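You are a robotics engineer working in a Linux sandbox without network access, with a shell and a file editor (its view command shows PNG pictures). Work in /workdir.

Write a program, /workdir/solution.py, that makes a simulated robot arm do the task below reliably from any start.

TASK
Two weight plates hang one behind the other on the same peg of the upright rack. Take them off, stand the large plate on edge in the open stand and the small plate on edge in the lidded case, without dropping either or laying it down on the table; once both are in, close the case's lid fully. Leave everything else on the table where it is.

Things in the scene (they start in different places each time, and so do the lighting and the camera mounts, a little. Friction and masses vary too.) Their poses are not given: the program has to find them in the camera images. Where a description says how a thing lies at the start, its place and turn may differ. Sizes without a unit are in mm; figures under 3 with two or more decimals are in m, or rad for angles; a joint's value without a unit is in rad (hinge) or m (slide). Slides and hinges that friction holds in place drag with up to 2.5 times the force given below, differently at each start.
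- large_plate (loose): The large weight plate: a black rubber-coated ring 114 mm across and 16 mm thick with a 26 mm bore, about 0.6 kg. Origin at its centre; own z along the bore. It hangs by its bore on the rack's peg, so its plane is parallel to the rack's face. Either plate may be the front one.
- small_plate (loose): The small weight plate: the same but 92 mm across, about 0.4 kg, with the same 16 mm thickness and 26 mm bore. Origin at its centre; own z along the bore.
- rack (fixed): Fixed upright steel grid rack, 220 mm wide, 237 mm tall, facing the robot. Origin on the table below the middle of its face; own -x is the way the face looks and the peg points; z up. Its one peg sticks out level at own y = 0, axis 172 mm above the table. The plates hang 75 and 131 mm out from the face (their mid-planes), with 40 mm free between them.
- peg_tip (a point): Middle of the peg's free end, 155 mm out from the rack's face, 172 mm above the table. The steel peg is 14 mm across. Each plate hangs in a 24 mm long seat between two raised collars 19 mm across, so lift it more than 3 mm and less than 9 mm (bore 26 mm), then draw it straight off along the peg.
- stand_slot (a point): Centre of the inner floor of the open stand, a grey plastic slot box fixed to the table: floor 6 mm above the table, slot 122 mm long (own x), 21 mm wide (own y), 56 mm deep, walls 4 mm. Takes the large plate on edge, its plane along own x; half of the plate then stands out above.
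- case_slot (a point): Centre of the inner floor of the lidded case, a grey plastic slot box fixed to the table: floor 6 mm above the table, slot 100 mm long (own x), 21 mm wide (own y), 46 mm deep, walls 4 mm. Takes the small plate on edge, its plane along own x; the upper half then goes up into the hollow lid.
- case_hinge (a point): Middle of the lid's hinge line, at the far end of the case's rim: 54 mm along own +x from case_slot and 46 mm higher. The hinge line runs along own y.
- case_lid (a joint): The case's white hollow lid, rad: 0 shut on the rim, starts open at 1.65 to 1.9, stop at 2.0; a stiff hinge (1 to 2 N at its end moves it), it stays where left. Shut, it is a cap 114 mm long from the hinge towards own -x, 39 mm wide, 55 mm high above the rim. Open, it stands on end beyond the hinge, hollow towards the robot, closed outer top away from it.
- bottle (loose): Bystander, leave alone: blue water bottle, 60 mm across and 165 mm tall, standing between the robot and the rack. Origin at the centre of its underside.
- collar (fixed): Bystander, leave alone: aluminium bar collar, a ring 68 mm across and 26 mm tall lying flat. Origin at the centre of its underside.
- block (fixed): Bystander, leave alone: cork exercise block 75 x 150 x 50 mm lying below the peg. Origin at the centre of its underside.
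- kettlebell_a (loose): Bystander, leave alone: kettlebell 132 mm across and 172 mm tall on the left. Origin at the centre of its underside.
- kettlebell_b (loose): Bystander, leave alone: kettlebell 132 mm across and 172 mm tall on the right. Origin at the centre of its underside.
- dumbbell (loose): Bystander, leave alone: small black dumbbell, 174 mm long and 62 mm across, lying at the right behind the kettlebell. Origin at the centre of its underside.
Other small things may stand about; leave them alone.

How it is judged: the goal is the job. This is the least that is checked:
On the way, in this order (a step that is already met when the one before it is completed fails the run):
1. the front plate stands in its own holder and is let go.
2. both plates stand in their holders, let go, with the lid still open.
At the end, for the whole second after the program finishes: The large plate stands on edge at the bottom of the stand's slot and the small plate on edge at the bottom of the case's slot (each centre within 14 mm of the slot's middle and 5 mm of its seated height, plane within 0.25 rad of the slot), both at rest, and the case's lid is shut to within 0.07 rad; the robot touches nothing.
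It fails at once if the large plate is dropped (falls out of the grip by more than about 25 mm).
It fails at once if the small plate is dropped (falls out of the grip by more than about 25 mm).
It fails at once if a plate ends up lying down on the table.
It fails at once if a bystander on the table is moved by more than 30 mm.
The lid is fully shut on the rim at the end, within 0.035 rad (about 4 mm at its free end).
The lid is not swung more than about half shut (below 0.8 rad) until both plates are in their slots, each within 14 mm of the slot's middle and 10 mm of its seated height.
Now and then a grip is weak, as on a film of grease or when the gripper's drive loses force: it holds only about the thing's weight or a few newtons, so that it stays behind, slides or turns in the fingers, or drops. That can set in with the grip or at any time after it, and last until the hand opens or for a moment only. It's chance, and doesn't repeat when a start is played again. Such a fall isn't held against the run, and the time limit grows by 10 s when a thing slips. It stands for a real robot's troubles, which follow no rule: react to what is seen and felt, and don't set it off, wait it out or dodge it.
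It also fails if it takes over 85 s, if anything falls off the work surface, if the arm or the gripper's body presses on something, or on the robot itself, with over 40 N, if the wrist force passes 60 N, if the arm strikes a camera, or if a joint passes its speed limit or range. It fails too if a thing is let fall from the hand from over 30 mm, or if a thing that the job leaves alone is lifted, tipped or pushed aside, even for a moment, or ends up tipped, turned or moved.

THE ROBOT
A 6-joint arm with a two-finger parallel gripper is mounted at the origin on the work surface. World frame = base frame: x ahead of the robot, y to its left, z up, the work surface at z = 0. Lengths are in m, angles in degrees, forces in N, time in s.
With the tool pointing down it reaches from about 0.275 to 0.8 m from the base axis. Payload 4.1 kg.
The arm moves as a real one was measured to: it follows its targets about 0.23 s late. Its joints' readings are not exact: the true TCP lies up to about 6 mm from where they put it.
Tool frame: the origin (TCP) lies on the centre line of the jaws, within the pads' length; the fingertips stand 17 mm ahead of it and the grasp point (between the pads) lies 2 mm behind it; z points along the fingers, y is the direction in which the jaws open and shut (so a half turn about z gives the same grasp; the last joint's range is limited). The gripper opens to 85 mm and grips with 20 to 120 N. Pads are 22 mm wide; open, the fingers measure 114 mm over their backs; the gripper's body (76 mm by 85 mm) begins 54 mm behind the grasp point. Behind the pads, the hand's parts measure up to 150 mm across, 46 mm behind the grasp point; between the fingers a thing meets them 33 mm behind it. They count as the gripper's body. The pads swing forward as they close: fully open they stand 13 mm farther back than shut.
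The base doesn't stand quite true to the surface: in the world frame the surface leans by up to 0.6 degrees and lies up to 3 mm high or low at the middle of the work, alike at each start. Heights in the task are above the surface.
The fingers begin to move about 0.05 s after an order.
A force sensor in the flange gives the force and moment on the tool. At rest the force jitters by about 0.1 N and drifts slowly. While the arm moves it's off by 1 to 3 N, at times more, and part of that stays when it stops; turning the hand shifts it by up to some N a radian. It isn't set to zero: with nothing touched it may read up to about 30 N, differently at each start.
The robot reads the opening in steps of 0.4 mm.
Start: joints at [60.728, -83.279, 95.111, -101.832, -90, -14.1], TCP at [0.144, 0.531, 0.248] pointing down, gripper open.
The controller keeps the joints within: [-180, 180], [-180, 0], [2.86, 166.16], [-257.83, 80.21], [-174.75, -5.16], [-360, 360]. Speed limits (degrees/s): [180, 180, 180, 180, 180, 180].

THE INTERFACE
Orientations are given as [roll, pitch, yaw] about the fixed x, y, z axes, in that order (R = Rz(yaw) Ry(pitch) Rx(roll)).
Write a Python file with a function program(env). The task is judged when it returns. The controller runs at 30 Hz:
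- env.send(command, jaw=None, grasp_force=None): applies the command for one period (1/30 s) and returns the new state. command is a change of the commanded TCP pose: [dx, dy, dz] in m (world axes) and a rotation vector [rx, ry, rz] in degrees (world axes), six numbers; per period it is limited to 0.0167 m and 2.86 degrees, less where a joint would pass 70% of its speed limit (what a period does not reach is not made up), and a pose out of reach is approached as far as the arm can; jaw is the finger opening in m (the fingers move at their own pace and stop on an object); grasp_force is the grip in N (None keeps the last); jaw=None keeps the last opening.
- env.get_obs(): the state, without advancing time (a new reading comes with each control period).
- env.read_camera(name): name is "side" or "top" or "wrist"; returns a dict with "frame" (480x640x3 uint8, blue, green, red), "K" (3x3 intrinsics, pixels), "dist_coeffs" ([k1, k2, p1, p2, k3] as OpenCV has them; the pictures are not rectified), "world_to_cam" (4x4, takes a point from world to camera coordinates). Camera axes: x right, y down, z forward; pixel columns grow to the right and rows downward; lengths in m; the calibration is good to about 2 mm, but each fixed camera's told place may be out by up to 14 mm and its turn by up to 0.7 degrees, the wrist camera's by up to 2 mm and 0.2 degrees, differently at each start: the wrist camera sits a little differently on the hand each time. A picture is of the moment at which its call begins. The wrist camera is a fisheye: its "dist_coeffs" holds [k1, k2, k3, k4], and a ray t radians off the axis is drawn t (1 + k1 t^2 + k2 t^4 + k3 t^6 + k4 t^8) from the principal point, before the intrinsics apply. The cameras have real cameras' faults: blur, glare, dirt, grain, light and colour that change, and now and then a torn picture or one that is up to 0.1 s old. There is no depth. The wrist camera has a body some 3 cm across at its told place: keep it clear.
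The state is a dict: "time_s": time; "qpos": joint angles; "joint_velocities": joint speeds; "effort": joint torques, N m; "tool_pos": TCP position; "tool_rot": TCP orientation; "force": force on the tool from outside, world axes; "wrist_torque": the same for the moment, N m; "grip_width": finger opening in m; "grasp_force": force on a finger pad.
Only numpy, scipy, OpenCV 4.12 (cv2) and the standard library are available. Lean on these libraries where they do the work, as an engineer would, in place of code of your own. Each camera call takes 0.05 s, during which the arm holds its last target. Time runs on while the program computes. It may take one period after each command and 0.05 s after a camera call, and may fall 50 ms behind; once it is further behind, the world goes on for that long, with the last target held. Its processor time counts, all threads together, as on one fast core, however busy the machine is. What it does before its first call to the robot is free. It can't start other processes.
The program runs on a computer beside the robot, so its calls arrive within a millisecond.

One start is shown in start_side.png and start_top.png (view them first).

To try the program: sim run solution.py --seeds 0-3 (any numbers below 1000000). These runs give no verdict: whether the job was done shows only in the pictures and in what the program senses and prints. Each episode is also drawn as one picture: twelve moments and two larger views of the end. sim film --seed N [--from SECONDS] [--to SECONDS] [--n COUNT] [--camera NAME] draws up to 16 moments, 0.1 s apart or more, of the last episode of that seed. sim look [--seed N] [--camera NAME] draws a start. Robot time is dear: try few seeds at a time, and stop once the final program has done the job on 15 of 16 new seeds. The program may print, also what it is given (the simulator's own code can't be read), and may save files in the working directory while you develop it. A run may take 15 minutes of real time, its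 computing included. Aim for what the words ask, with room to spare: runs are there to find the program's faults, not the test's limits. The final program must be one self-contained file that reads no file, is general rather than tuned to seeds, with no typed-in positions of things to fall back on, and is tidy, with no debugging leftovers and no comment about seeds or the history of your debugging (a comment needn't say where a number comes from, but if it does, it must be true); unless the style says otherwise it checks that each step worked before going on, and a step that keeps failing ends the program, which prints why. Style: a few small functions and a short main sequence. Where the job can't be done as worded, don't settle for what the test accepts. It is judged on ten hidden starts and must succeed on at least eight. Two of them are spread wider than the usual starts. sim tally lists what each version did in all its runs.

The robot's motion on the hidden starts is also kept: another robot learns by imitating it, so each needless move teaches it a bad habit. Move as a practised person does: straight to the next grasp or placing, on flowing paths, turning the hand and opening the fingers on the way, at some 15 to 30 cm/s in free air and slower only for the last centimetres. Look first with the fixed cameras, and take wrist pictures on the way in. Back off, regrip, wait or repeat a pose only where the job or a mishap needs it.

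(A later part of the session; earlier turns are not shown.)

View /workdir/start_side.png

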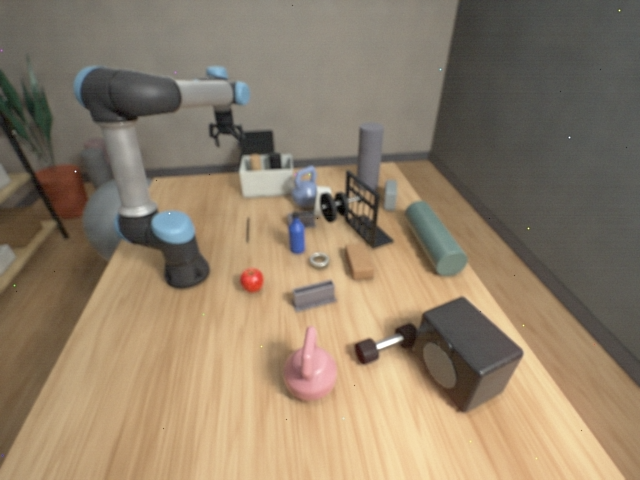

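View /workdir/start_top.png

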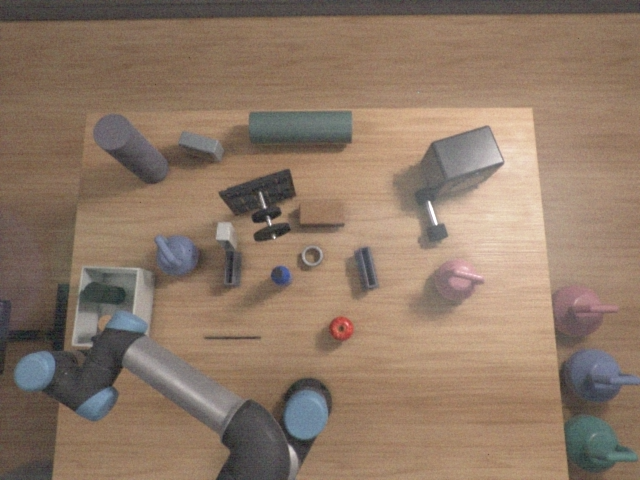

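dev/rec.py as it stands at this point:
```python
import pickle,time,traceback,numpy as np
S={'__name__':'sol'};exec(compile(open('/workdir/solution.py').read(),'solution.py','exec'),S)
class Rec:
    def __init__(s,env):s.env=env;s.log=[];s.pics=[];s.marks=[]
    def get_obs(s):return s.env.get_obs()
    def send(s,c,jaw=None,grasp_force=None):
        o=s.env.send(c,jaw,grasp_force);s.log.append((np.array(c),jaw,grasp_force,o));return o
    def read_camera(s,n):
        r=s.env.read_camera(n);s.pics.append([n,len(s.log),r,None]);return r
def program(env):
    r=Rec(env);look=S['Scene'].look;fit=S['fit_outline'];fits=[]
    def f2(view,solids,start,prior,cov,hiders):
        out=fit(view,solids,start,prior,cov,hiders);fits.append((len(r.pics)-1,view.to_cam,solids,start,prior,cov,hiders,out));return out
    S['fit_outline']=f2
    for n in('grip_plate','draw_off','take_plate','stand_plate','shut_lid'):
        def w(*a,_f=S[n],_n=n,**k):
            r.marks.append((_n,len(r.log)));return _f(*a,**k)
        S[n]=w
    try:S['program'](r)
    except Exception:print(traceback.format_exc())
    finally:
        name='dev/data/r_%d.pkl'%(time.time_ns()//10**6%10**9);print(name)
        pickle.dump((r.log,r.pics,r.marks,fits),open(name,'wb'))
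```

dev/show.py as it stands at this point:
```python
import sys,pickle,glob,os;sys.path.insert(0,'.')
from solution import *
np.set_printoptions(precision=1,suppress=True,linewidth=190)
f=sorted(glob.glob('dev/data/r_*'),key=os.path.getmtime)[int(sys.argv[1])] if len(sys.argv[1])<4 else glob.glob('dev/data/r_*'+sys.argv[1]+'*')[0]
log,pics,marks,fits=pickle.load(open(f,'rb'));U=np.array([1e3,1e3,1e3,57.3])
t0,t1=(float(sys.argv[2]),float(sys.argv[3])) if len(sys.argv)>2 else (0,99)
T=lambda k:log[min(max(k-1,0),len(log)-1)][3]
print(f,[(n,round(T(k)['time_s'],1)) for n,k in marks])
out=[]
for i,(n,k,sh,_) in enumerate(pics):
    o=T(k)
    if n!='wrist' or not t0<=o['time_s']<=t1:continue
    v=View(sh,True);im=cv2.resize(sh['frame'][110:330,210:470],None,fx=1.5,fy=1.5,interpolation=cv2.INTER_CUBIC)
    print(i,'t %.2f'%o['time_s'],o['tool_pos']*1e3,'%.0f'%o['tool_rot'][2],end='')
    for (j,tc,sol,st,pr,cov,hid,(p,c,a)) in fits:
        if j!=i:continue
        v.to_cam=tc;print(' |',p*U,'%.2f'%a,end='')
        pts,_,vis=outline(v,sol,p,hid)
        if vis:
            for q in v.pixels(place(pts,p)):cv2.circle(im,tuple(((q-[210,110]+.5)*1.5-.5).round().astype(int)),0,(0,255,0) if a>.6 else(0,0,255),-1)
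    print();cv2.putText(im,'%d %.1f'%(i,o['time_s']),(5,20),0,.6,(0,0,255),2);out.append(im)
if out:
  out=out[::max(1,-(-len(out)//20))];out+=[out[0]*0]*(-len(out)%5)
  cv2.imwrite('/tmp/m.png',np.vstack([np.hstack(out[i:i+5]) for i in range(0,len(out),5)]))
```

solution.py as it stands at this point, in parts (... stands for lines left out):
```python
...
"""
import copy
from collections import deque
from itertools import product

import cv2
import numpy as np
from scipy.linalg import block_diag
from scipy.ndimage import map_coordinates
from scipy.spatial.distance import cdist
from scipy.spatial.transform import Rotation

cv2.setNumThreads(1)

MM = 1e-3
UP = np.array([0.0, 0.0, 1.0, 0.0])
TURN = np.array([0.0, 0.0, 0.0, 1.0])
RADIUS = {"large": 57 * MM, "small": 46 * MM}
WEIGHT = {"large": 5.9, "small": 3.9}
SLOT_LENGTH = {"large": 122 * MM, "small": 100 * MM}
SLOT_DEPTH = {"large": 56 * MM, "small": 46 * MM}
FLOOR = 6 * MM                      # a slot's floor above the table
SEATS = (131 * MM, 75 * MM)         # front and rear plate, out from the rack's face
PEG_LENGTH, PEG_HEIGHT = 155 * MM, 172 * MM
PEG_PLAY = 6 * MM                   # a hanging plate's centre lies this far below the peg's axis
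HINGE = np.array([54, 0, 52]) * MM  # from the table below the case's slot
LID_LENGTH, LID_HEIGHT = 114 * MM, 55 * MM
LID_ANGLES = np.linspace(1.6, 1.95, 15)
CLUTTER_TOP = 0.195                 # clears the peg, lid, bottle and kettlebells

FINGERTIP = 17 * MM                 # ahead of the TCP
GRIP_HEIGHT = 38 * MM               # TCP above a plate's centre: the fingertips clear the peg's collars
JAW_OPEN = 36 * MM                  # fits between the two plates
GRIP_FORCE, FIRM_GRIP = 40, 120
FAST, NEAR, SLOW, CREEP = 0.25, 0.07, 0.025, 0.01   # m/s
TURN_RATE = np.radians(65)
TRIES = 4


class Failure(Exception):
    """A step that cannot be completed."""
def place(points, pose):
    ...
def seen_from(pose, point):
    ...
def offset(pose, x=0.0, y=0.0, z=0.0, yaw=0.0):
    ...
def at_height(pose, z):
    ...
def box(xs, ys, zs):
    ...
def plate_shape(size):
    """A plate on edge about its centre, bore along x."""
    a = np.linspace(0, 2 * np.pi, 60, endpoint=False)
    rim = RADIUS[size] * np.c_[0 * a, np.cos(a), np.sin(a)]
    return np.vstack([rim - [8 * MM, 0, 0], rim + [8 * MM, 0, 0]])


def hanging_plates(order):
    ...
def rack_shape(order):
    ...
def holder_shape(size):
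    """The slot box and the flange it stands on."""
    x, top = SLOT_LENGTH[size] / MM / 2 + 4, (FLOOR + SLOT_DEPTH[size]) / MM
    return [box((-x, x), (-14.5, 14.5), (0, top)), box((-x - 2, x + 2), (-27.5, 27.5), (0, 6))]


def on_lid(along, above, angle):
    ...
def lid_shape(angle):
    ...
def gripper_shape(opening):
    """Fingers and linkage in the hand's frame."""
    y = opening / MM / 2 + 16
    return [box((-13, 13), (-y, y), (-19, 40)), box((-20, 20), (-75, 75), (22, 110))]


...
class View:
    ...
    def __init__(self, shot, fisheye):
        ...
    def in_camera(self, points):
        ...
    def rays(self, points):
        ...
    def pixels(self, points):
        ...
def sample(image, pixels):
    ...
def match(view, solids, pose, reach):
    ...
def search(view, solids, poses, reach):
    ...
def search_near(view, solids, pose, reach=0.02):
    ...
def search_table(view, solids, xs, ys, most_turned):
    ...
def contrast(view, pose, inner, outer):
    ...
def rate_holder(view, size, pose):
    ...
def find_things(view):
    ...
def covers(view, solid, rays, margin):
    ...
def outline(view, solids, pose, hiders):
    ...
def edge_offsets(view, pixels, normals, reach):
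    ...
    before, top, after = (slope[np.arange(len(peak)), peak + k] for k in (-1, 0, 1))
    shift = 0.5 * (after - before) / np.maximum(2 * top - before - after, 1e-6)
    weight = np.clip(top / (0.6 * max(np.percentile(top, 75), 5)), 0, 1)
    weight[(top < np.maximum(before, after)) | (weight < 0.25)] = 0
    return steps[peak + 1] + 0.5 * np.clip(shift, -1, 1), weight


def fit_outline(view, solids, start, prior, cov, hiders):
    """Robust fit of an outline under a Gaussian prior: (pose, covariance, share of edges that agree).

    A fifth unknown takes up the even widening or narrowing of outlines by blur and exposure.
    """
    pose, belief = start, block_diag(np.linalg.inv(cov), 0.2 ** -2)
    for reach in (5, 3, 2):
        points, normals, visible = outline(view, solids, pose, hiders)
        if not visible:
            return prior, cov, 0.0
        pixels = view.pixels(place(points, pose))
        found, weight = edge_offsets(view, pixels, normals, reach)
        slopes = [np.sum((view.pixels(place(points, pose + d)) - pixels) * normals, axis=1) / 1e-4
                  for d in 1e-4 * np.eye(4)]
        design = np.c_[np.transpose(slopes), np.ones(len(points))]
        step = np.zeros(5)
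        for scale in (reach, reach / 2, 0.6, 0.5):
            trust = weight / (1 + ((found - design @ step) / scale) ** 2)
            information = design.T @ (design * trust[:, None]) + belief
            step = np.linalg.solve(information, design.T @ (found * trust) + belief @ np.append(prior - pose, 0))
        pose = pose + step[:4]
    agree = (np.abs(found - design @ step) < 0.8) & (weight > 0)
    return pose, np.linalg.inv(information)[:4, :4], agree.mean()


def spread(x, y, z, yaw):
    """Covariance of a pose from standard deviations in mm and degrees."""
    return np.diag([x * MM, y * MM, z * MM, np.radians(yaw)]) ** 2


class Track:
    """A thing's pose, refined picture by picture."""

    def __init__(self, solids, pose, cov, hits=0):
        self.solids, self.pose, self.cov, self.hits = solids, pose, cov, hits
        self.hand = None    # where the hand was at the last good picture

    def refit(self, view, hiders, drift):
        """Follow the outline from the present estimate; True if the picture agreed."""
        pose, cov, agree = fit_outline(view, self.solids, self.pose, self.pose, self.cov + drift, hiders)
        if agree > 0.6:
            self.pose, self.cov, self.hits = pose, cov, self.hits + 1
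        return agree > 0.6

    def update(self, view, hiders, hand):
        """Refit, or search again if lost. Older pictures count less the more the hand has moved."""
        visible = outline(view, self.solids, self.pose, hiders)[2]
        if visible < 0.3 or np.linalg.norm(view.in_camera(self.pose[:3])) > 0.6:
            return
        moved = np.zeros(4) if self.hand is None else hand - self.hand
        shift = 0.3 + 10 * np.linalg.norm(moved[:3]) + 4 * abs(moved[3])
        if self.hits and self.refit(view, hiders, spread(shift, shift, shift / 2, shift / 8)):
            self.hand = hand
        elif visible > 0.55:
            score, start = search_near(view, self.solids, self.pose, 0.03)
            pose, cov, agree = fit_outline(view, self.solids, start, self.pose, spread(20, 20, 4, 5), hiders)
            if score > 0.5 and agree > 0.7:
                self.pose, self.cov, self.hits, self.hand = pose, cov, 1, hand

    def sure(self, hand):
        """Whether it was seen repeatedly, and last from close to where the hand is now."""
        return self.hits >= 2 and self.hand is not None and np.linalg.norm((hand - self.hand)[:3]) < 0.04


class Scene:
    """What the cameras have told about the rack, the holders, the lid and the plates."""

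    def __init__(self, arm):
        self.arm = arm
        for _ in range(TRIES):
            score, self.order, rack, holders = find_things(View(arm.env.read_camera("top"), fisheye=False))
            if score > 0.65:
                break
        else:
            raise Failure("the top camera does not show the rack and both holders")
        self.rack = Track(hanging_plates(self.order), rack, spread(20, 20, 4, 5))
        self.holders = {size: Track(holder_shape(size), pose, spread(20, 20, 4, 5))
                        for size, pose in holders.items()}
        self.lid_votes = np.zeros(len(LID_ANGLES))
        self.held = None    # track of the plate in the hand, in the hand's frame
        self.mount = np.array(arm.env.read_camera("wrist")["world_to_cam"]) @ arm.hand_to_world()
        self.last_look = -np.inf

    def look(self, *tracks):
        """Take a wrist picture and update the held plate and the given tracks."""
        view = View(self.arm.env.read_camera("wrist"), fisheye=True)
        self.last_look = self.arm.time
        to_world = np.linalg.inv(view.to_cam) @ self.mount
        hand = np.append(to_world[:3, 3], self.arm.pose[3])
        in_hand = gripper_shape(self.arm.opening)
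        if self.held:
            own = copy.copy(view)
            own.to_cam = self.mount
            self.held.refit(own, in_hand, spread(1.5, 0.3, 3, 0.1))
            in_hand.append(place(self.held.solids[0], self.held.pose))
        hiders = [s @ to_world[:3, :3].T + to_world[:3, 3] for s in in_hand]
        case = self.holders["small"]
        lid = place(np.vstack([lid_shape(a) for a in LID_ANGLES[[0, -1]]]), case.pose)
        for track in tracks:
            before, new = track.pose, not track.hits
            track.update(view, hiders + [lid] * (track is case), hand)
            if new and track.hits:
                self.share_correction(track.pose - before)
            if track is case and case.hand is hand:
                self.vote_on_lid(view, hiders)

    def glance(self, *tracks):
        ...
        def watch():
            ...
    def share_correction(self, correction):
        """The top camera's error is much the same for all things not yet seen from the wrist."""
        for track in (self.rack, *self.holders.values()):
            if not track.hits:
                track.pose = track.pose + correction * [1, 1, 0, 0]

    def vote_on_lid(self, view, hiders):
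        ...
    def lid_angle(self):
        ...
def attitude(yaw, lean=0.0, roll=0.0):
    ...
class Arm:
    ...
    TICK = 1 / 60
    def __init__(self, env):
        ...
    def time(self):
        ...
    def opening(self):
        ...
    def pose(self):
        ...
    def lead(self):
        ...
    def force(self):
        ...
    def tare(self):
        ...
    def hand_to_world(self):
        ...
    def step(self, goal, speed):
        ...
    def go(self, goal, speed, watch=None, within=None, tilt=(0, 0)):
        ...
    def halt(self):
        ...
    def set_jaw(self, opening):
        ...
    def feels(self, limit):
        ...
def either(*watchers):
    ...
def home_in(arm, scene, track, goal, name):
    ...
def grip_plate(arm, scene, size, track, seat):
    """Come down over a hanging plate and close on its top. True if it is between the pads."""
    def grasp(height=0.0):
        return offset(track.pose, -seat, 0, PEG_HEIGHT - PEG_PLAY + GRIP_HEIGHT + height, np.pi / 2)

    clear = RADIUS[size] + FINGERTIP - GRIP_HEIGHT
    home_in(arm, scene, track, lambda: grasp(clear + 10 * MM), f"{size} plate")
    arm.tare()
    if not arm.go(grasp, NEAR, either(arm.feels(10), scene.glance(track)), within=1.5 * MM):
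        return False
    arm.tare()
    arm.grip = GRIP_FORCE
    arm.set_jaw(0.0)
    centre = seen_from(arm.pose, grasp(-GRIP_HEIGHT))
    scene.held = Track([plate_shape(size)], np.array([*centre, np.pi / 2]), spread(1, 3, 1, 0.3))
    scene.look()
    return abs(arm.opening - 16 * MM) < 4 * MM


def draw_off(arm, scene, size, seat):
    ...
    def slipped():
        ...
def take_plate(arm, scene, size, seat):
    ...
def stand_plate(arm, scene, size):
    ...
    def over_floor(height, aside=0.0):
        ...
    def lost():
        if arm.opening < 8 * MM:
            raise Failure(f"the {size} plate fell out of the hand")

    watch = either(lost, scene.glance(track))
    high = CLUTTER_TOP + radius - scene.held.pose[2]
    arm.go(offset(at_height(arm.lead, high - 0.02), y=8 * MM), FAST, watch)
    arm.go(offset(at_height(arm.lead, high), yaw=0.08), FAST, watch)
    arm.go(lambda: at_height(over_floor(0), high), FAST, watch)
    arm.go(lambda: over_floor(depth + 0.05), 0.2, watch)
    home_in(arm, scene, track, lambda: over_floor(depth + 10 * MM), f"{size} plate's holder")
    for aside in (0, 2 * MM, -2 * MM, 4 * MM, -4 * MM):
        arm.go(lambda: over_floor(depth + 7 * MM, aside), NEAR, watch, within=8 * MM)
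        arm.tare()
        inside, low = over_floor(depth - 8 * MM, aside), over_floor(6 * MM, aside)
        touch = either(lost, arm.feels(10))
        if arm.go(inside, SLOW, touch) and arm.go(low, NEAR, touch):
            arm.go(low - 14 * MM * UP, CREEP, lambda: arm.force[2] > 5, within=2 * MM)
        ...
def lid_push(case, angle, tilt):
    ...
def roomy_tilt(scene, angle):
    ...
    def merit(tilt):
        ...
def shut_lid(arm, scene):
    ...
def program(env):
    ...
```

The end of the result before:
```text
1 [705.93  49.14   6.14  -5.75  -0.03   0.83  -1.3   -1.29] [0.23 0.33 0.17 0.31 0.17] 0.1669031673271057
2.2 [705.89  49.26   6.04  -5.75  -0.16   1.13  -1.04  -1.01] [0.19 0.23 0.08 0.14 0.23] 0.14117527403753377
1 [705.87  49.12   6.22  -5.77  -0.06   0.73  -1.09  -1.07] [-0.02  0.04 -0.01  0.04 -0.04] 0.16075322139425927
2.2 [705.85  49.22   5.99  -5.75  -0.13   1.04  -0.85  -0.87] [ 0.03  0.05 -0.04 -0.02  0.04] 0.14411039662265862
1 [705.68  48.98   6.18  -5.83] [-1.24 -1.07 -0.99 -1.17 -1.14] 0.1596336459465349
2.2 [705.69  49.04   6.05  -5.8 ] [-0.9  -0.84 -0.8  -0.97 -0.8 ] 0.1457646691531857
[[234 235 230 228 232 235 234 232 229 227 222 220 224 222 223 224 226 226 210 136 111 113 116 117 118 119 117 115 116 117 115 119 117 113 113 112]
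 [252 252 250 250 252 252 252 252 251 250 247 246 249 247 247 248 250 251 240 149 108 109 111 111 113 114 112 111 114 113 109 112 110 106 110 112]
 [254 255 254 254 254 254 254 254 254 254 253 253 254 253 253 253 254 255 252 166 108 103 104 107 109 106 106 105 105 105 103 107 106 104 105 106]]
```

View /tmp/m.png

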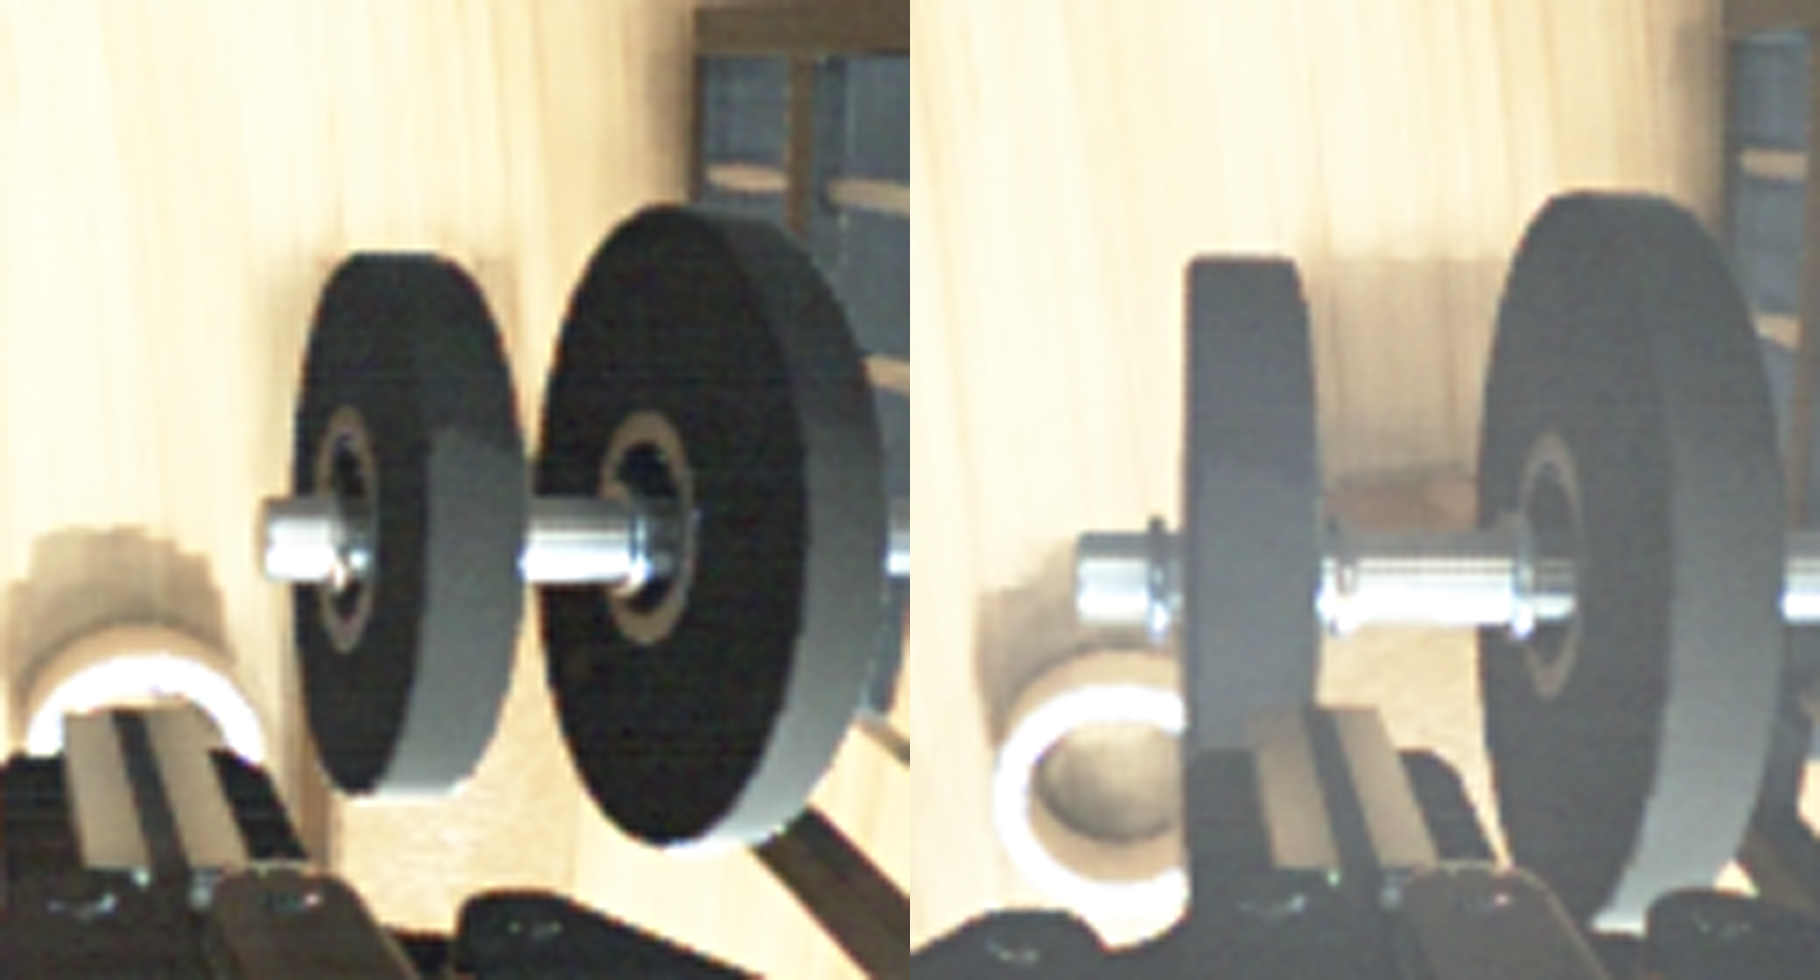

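```bash
cd /workdir; python3 - <<'E'
s=open('solution.py').read()
def rep(a,b,n=1):
    global s
    assert s.count(a)>=1,a
    s=s.replace(a,b)
rep('''    """A plate on edge about its centre, bore along x."""''','''    """A plate on edge about its centre, bore along x. In pictures it looks 0.7 mm smaller all round."""''')
rep("rim = RADIUS[size] * np.c_","rim = (RADIUS[size] - 0.7 * MM) * np.c_")
rep("[8 * MM, 0, 0], rim + [8 * MM, 0, 0]","[7.3 * MM, 0, 0], rim + [7.3 * MM, 0, 0]")
rep("(-x - 2, x + 2)","(-x - 4, x + 4)")
rep('''    y = opening / MM / 2 + 16
    return [box((-13, 13), (-y, y), (-19, 40)), box((-20, 20), (-75, 75), (22, 110))]''','''    y = opening / MM / 2
    fingers = [box((-12, 12), (side * y, side * (y + 16)), (-18, 40)) for side in (-1, 1)]
    return fingers + [box((-20, 20), (-75, 75), (30, 110))]''')
a=s.index("def fit_outline");b=s.index("    def sure")
s=s[:a]+'''def fit_outline(view, solids, start, prior, cov, hiders):
    """Robust fit of an outline under a Gaussian prior: (state, covariance, share of edges that agree).

    The state is the pose and, fifth, the pixels by which blur and exposure widen the outline.
    """
    state, belief = start, np.linalg.inv(cov)
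    for reach in (5, 3, 2):
        pose = state[:4]
        points, normals, visible = outline(view, solids, pose, hiders)
        if not visible:
            return prior, cov, 0.0
        pixels = view.pixels(place(points, pose))
        found, weight = edge_offsets(view, pixels + state[4] * normals, normals, reach)
        slopes = [np.sum((view.pixels(place(points, pose + d)) - pixels) * normals, axis=1) / 1e-4
                  for d in 1e-4 * np.eye(4)]
        design = np.c_[np.transpose(slopes), np.ones(len(points))]
        step = np.zeros(5)
        for scale in (reach, reach / 2, 0.6, 0.5):
            trust = weight / (1 + ((found - design @ step) / scale) ** 2) / EDGE_NOISE ** 2
            information = design.T @ (design * trust[:, None]) + belief
            step = np.linalg.solve(information, design.T @ (found * trust) + belief @ (prior - state))
        state = state + step
    agree = (np.abs(found - design @ step) < 0.8) & (weight > 0)
    return state, np.linalg.inv(information), agree.mean()


def spread(x, y, z, yaw, widening):
    """Covariance of a state from standard deviations in mm, degrees and pixels."""
    return np.diag([x * MM, y * MM, z * MM, np.radians(yaw), widening]) ** 2


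class Track:
    """A thing's pose, refined picture by picture."""
    ROUGH = spread(20, 20, 5, 5, 0.4)

    def __init__(self, solids, pose, cov=ROUGH):
        self.solids, self.state, self.cov = solids, np.append(pose, 0.0), cov
        self.hits, self.hand = 0, None   # good pictures so far, and the hand's pose at the last one

    @property
    def pose(self):
        return self.state[:4]

    def refit(self, view, hiders, drift):
        """Follow the outline from the present estimate; True if the picture agreed."""
        state, cov, agree = fit_outline(view, self.solids, self.state, self.state, self.cov + drift, hiders)
        if agree > 0.6:
            self.state, self.cov, self.hits = state, cov, self.hits + 1
        return agree > 0.6

    def update(self, view, hiders, hand):
        """Refit, or search again if lost. Older pictures count less the more the hand has moved."""
        visible = outline(view, self.solids, self.pose, hiders)[2]
        if visible < 0.3 or np.linalg.norm(view.in_camera(self.pose[:3])) > 0.6:
            return
        moved = np.zeros(4) if self.hand is None else hand - self.hand
        shift = 0.3 + 10 * np.linalg.norm(moved[:3]) + 4 * abs(moved[3])
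        if self.hits and self.refit(view, hiders, spread(shift, shift, shift / 2, shift / 8, 0.2)):
            self.hand = hand
        elif visible > 0.45:
            score, start = search_near(view, self.solids, self.pose, 0.03)
            state, cov, agree = fit_outline(view, self.solids, np.append(start, 0), self.state, self.ROUGH, hiders)
            if score > 0.45 and agree > 0.68:
                self.state, self.cov, self.hits, self.hand = state, cov, 1, hand

'''+s[b:]
rep("from scipy.linalg import block_diag\n","")
rep("TRIES = 4\n","TRIES = 4\nEDGE_NOISE = 0.8                    # pixels\n")
rep("rack, spread(20, 20, 4, 5))","rack)")
rep('''Track(holder_shape(size), pose, spread(20, 20, 4, 5))
                        for''',"Track(holder_shape(size), pose) for")
rep("spread(1.5, 0.3, 3, 0.1)","spread(1.5, 0.3, 3, 0.1, 0.04)")
rep("spread(1, 3, 1, 0.3)","spread(1, 3, 0.5, 0.3, 0.5)")
rep("track.pose = track.pose + correction * [1, 1, 0, 0]","track.state[:2] += correction[:2]")
rep("0.25, 0.07, 0.025, 0.01","0.25, 0.07, 0.02, 0.012")
rep("over_floor(6 * MM, aside)","over_floor(10 * MM, aside)")
rep("low - 14 * MM * UP","low - 18 * MM * UP")
open('solution.py','w').write(s)
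s=open('dev/show.py').read()
rep("U=np.array([1e3,1e3,1e3,57.3])","U=np.array([1e3,1e3,1e3,57.3,1])")
rep("outline(v,sol,p,hid)","outline(v,sol,p[:4],hid)");rep("place(pts,p)","place(pts,p[:4])")
open('dev/show.py','w').write(s)
E
sim run dev/rec.py --seeds 0; python3 dev/show.py -1 3 99
```

View /tmp/m.png

```text
seed 0: ran (32.68 s, 0.82 s of it while the program computed)
  peaks (forces smoothed over 0.04 s; joint_speed as a share of its limit): {'wrist_N': 32.92, 'joint_speed': 0.49}
  printed:
    lift small [ 0.   0.3 -3.3] [  -0.    -1.9  -37.3 1570.2] -37.7
    insert small 0 4.6 [-2.3  2.3 12.8] [ 0.0000e+00 -1.4000e+00 -3.6400e+01  1.5738e+03]
    lift large [-0.2 -0.1 -7.5] [-8.0000e-01 -1.6000e+00 -3.5600e+01  1.5687e+03] -36.3
    insert large 0 2.8 [-5.  -1.7 18.7] [-7.0000e-01 -2.3000e+00 -3.9500e+01  1.5739e+03]
    lid 1.95 (0.0, 0.0) [0. 0. 0. 0. 0. 0. 0. 0. 0. 0. 0. 0. 0. 0. 0.]
    shut 3.2 [-13.4   5.6  26.9]
    done: both plates stand in their holders and the lid is shut
    dev/data/r_225233199.pkl
seed 0 drawn, picture: /workdir/pics/film_6_0.png
1 run
dev/data/r_225233199.pkl [('take_plate', 0.8), ('grip_plate', 3.4), ('draw_off', 5.4), ('stand_plate', 6.7), ('take_plate', 12.5), ('grip_plate', 14.3), ('draw_off', 16.5), ('stand_plate', 18.7), ('shut_lid', 24.5)]
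11 t 3.10 [467.7 185.6 279.2] 82 | [498.1 229.4   4.1 -10.2  -0.5] 1.00
12 t 3.35 [509.8 139.6 283.3] 83 | [498.3 228.2   3.2 -10.1  -0.4] 0.97
13 t 3.60 [551.1  94.4 286.9] 83 | [706.5  48.7   5.8  -5.9  -0.7] 0.83
14 t 3.85 [575.6  66.4 276.5] 83 | [705.8  48.7   6.4  -5.9  -0.5] 0.88
15 t 4.10 [577.3  62.1 254.1] 84 | [705.7  49.1   6.7  -6.   -0.5] 0.84
16 t 4.35 [576.   62.2 244.1] 84 | [705.9  49.2   6.6  -5.9  -0.5] 0.87
17 t 4.60 [575.7  62.4 231.2] 84 | [705.8  49.4   6.5  -5.9  -0.5] 0.79
18 t 4.85 [575.6  62.6 216.9] 84 | [705.8  49.6   6.6  -5.8  -0.5] 0.80
19 t 5.40 [575.8  62.9 211.3] 84 | [  0.   -2.  -37.7  90.    0.3] 0.94
20 t 6.02 [575.4  62.9 215.7] 84 | [ -0.   -1.9 -37.3  90.    0.4] 0.94
21 t 6.27 [574.3  63.  216.2] 84 | [ -0.1  -2.  -37.3  90.    0.4] 0.94
22 t 6.52 [565.   64.  216.3] 84 | [ -0.1  -1.9 -37.2  90.    0.4] 0.90
23 t 6.77 [549.1  65.7 216.4] 84 | [ -0.3  -1.9 -37.1  90.    0.4] 0.87
24 t 7.02 [533.4  67.2 224.8] 84 | [ -0.6  -2.  -38.6  90.    0.4] 0.90
25 t 7.27 [524.2  62.3 257.2] 88 | [ -1.   -2.  -39.   90.    0.4] 0.97
26 t 7.52 [519.1  29.3 274.9] 99 | [ -0.9  -1.9 -38.7  90.    0.4] 0.97
27 t 7.77 [514.4 -22.  277.6] 112 | [ -0.3  -1.9 -38.7  90.1   0.4] 0.84
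28 t 8.02 [509.6 -76.6 277.9] 127 | [ -0.3  -1.8 -38.3  90.1   0.4] 0.87
29 t 8.27 [ 504.7 -131.7  277.9] 141 | [ -0.5  -1.6 -38.4  90.1   0.4] 0.81 | [ 492.2 -352.4   -0.2    6.1   -0.1] 0.83
30 t 8.52 [ 499.9 -189.5  278. ] 155 | [ -0.1  -1.5 -37.1  90.1   0.5] 0.84 | [ 490.7 -347.5    2.9    6.3   -0.7] 0.89
31 t 8.77 [ 496.  -252.5  278.1] 170 | [  0.   -1.4 -36.4  90.2   0.5] 0.77 | [ 488.6 -345.8    5.1    6.4   -0.8] 0.88
32 t 9.02 [ 493.1 -318.6  269.9] -178 | [  0.2  -1.5 -36.8  90.3   0.5] 0.52 | [ 488.2 -346.7    5.4    6.1   -0.4] 0.76
33 t 9.27 [ 490.6 -344.4  232. ] -174 | [  0.5  -1.5 -35.   90.2   0.5] 0.42 | [ 488.4 -346.3    6.2    6.    -0.2] 0.83
34 t 9.52 [ 489.1 -347.9  189.2] -174 | [  0.4  -1.5 -34.5  90.2   0.5] 0.42 | [ 488.1 -346.2    5.8    6.    -0.2] 0.96
35 t 9.77 [ 488.5 -347.8  159.8] -174 | [  0.6  -1.4 -34.4  90.2   0.5] 0.32 | [ 488.3 -345.8    5.8    6.1   -0.2] 1.00
36 t 12.55 [ 488.8 -347.6  151.6] -174 | [ 488.4 -345.5    4.9    6.2   -0.1] 0.99
37 t 12.80 [ 490.9 -342.3  202. ] -176 | [ 488.5 -345.9    4.5    6.2   -0.1] 0.96
38 t 13.05 [ 501.7 -311.   228. ] 176 | [ 488.9 -346.2    4.4    6.1   -0.1] 0.86
39 t 13.30 [ 518.8 -262.9  239.6] 162 | [702.9  48.1   5.4  -5.7  -0.5] 0.81 | [ 489.7 -347.2    4.6    6.    -0.1] 0.68
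40 t 13.55 [ 536.9 -211.9  248.9] 148 | [705.   49.8   5.4  -5.4  -0.4] 0.70 | [ 490.4 -348.5    4.6    5.9   -0.2] 0.67
41 t 13.80 [ 554.9 -160.4  258. ] 134 | [706.7  51.8   4.   -5.3  -0.6] 0.61 | [498.  229.    2.2  -9.9  -0.4] 0.88 | [ 491.2 -349.4    4.8    5.9   -0.4] 0.78
42 t 14.05 [ 572.9 -108.8  267. ] 119 | [706.   51.3   5.4  -5.4  -0.8] 0.75 | [499.8 232.3  -1.6  -9.7  -0.5] 0.84
43 t 14.30 [591.8 -55.7 275.9] 105 | [705.7  50.4   6.5  -5.5  -1. ] 0.76
44 t 14.55 [614.3   6.4 284.6] 92 | [705.6  49.5   6.4  -5.6  -0.7] 0.97
45 t 14.80 [628.6  49.1 271.2] 86 | [705.6  49.3   6.1  -5.7  -0.5] 0.90
46 t 15.05 [630.7  56.  258.5] 85 | [705.8  49.6   6.   -5.6  -0.4] 0.98
47 t 15.30 [631.   56.6 250.4] 84 | [705.7  49.5   6.   -5.6  -0.4] 0.86
48 t 15.55 [631.1  56.8 235.3] 84 | [705.8  49.7   5.9  -5.6  -0.4] 0.93
49 t 15.80 [631.1  56.9 219.3] 84 | [705.8  49.7   5.9  -5.6  -0.4] 0.92
50 t 16.05 [631.1  56.9 211.4] 84 | [705.8  49.6   5.8  -5.6  -0.4] 0.86
51 t 16.47 [631.4  56.9 210.4] 84 | [ -0.6  -1.7 -36.3  89.9   0.6] 0.94
52 t 17.25 [630.9  57.  214.9] 84 | [ -0.8  -1.6 -35.6  89.9   0.7] 1.00
53 t 17.50 [629.8  57.  215. ] 84 | [ -0.8  -1.5 -35.2  89.8   0.7] 0.97
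54 t 17.75 [620.6  57.9 215. ] 84 | [ -0.9  -1.5 -35.8  89.8   0.7] 0.90
55 t 18.00 [604.6  59.5 215.2] 84 | [ -0.8  -1.4 -34.5  89.8   0.7] 0.97
56 t 18.25 [587.3  61.2 215.2] 84 | [ -0.9  -1.8 -35.6  89.9   0.7] 0.97
57 t 18.50 [570.   62.9 215.2] 84 | [ -1.   -2.  -36.5  89.9   0.7] 1.00
58 t 18.75 [552.5  64.6 215.3] 84 | [ -1.   -2.1 -37.   89.9   0.7] 0.94 | [496.9 229.2   1.2  -9.7  -0.1] 0.94
59 t 19.00 [536.   66.2 221.1] 84 | [ -1.2  -2.2 -37.8  89.9   0.7] 0.90 | [497.  229.6   0.7  -9.8   0. ] 0.96
60 t 19.25 [525.8  67.6 254.4] 86 | [ -1.2  -2.3 -38.7  90.    0.7] 0.90 | [496.8 229.7   0.1  -9.7  -0. ] 0.95
61 t 19.50 [520.8  77.5 281.8] 93 | [ -1.4  -2.4 -39.1  90.    0.7] 0.97 | [496.9 230.2  -0.6  -9.7   0. ] 0.90
62 t 19.75 [516.1 102.3 287. ] 107 | [ -1.4  -2.4 -40.   90.    0.7] 1.00 | [497.5 230.8  -1.4  -9.8   0.1] 0.99
63 t 20.00 [511.4 130.2 287.7] 121 | [ -1.4  -2.5 -40.8  90.1   0.7] 0.97 | [498.1 231.1  -1.6  -9.7   0. ] 0.93
64 t 20.25 [506.7 158.7 287.8] 135 | [ -1.2  -2.4 -40.3  90.1   0.7] 0.84 | [498.7 231.6  -1.4  -9.7  -0. ] 0.86
65 t 20.50 [502.4 187.4 287.8] 150 | [ -0.7  -2.3 -39.5  90.2   0.8] 0.71 | [498.9 232.   -1.2  -9.8   0. ] 1.00
66 t 20.75 [499.1 215.7 277.5] 164 | [ -1.1  -2.3 -38.7  90.2   0.8] 0.45 | [498.7 232.4  -1.2  -9.8   0. ] 1.00
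67 t 21.00 [498.  227.9 237.2] 169 | [ -0.9  -2.3 -38.2  90.2   0.8] 0.39 | [498.7 233.   -1.2  -9.8   0. ] 1.00
68 t 21.25 [497.8 230.1 199.4] 170 | [ -1.2  -2.4 -38.   90.2   0.8] 0.39 | [498.9 232.9  -1.1  -9.8   0. ] 1.00
69 t 21.50 [497.4 230.6 174.1] 170 | [ -1.3  -2.4 -38.1  90.2   0.8] 0.39 | [498.7 233.2  -1.2  -9.8   0. ] 1.00
```

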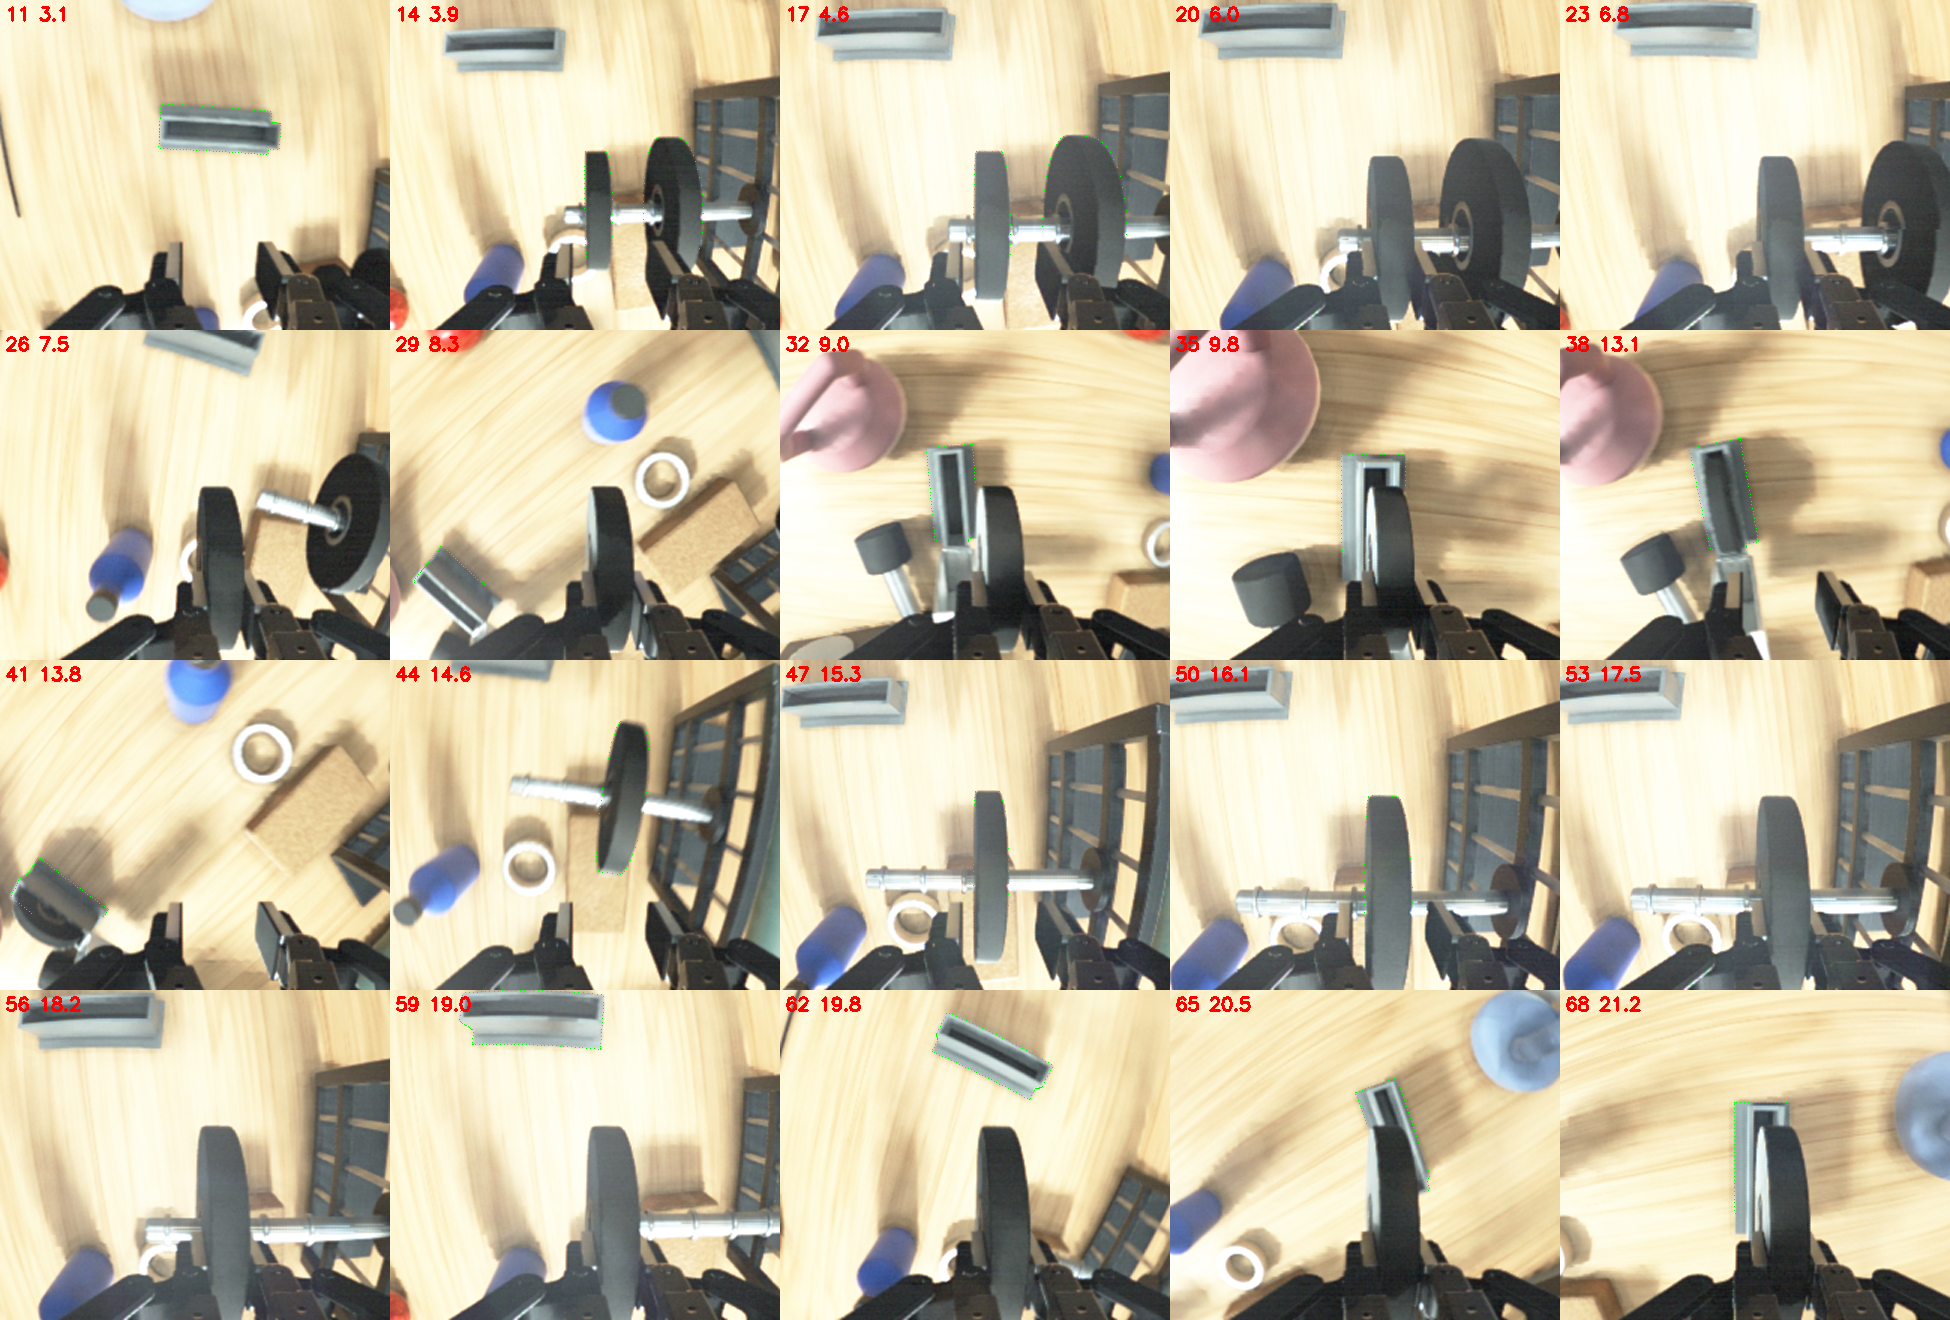

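View /workdir/pics/film_6_0.png

```bash
cd /workdir; python3 -c "import matplotlib" ; cat > dev/plot.py <<'E'
import sys,pickle,glob,os,cv2,numpy as np
from scipy.spatial.transform import Rotation as R
f=sorted(glob.glob('dev/data/r_*'),key=os.path.getmtime)[int(sys.argv[1])] if len(sys.argv[1])<4 else glob.glob('dev/data/r_*'+sys.argv[1]+'*')[0]
log,pics,marks,fits=pickle.load(open(f,'rb'))
O=[l[3] for l in log];g=lambda k:np.array([o[k] for o in O]);t=g('time_s');p=g('tool_pos')
Rm=R.from_euler('xyz',g('tool_rot'),degrees=True);F=Rm.inv().apply(g('force'));F=(F-F[:5].mean(0))*[1,-1,-1]
v=np.linalg.norm(np.gradient(p,t,axis=0),axis=1)
t0,t1=(float(sys.argv[2]),float(sys.argv[3])) if len(sys.argv)>2 else (0,t[-1])
W=1800;rows=[]
for ys,lo,hi,st in(([p[:,2]*1e3,v*1e3],0,350,50),(F.T,-20,40,10),([g('grip_width')*1e3,g('grasp_force')],0,100,20)):
    im=np.full((330,W,3),255,'u1');X=lambda a:((a-t0)/(t1-t0)*W);Y=lambda a:(hi-a)/(hi-lo)*320+5
    for y in range(lo,hi+1,st):cv2.line(im,(0,int(Y(y))),(W,int(Y(y))),(220,)*3);cv2.putText(im,str(y),(0,int(Y(y))),0,.4,(0,0,0))
    for x in range(int(t0),int(t1)+1):cv2.line(im,(int(X(x)),0),(int(X(x)),330),(220,)*3);cv2.putText(im,str(x),(int(X(x)),325),0,.4,(0,0,0))
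    for y,c in zip(ys,((0,0,255),(0,160,0),(255,0,0))):cv2.polylines(im,[np.c_[X(t),Y(y)].astype('i4')],False,c,1,cv2.LINE_AA)
    rows.append(im)
cv2.imwrite('/tmp/p.png',np.vstack(rows))
c=p[0]+np.cumsum([l[0][:3] for l in log],0);print('cmd-actual at end',(c[-1]-p[-1])*1e3)
E
python3 dev/plot.py -1
```

View /tmp/p.png

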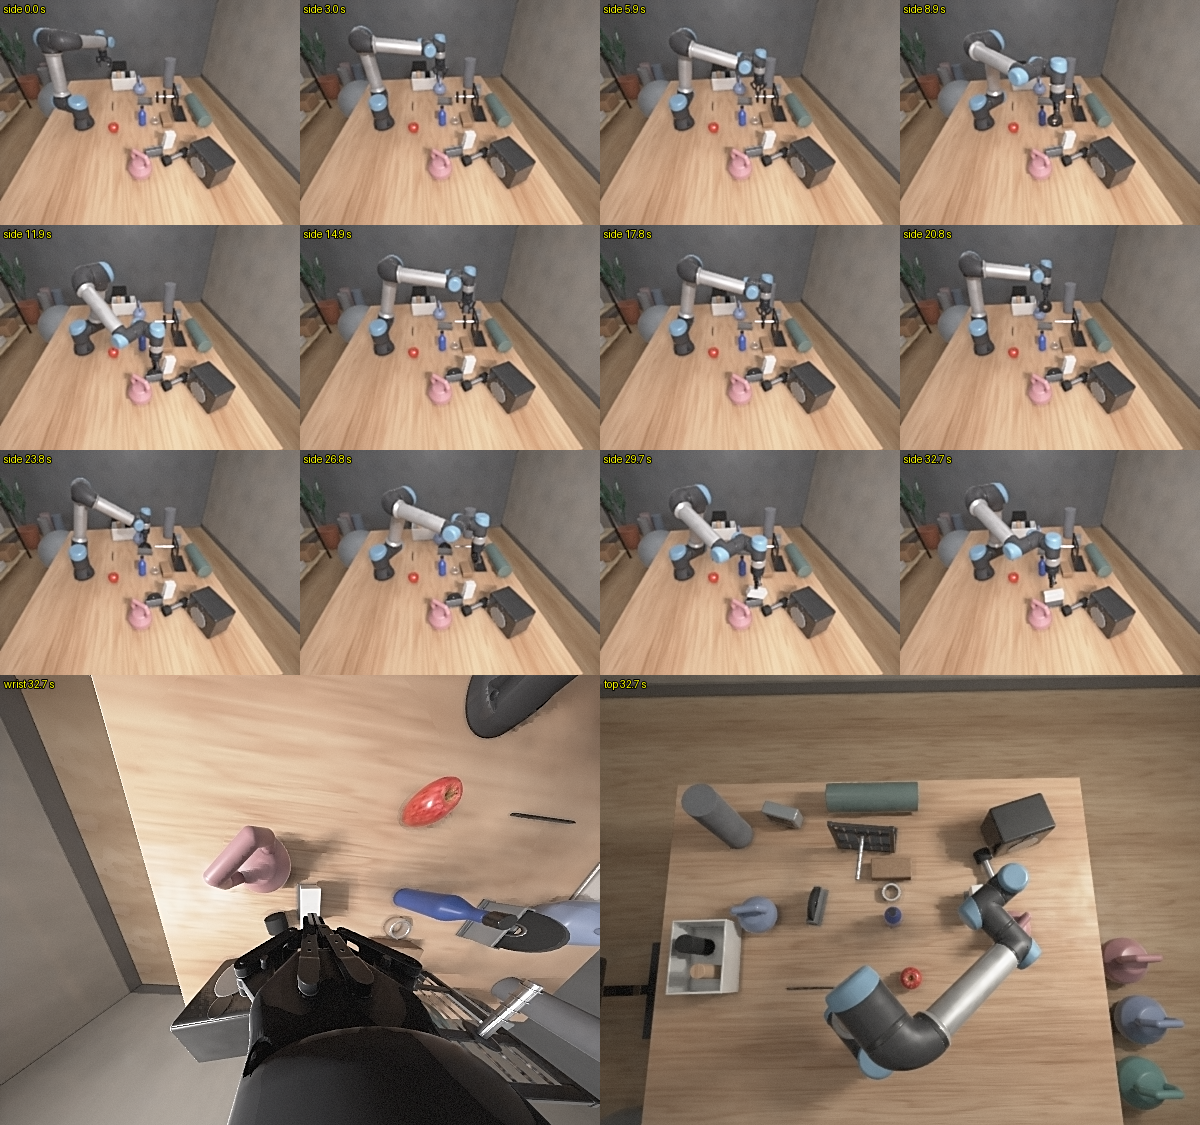

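```text
cmd-actual at end [-0.11891027  0.14630665  3.98347389]
Traceback (most recent call last):
  File "<string>", line 1, in <module>
    import matplotlib
ModuleNotFoundError: No module named 'matplotlib'
```

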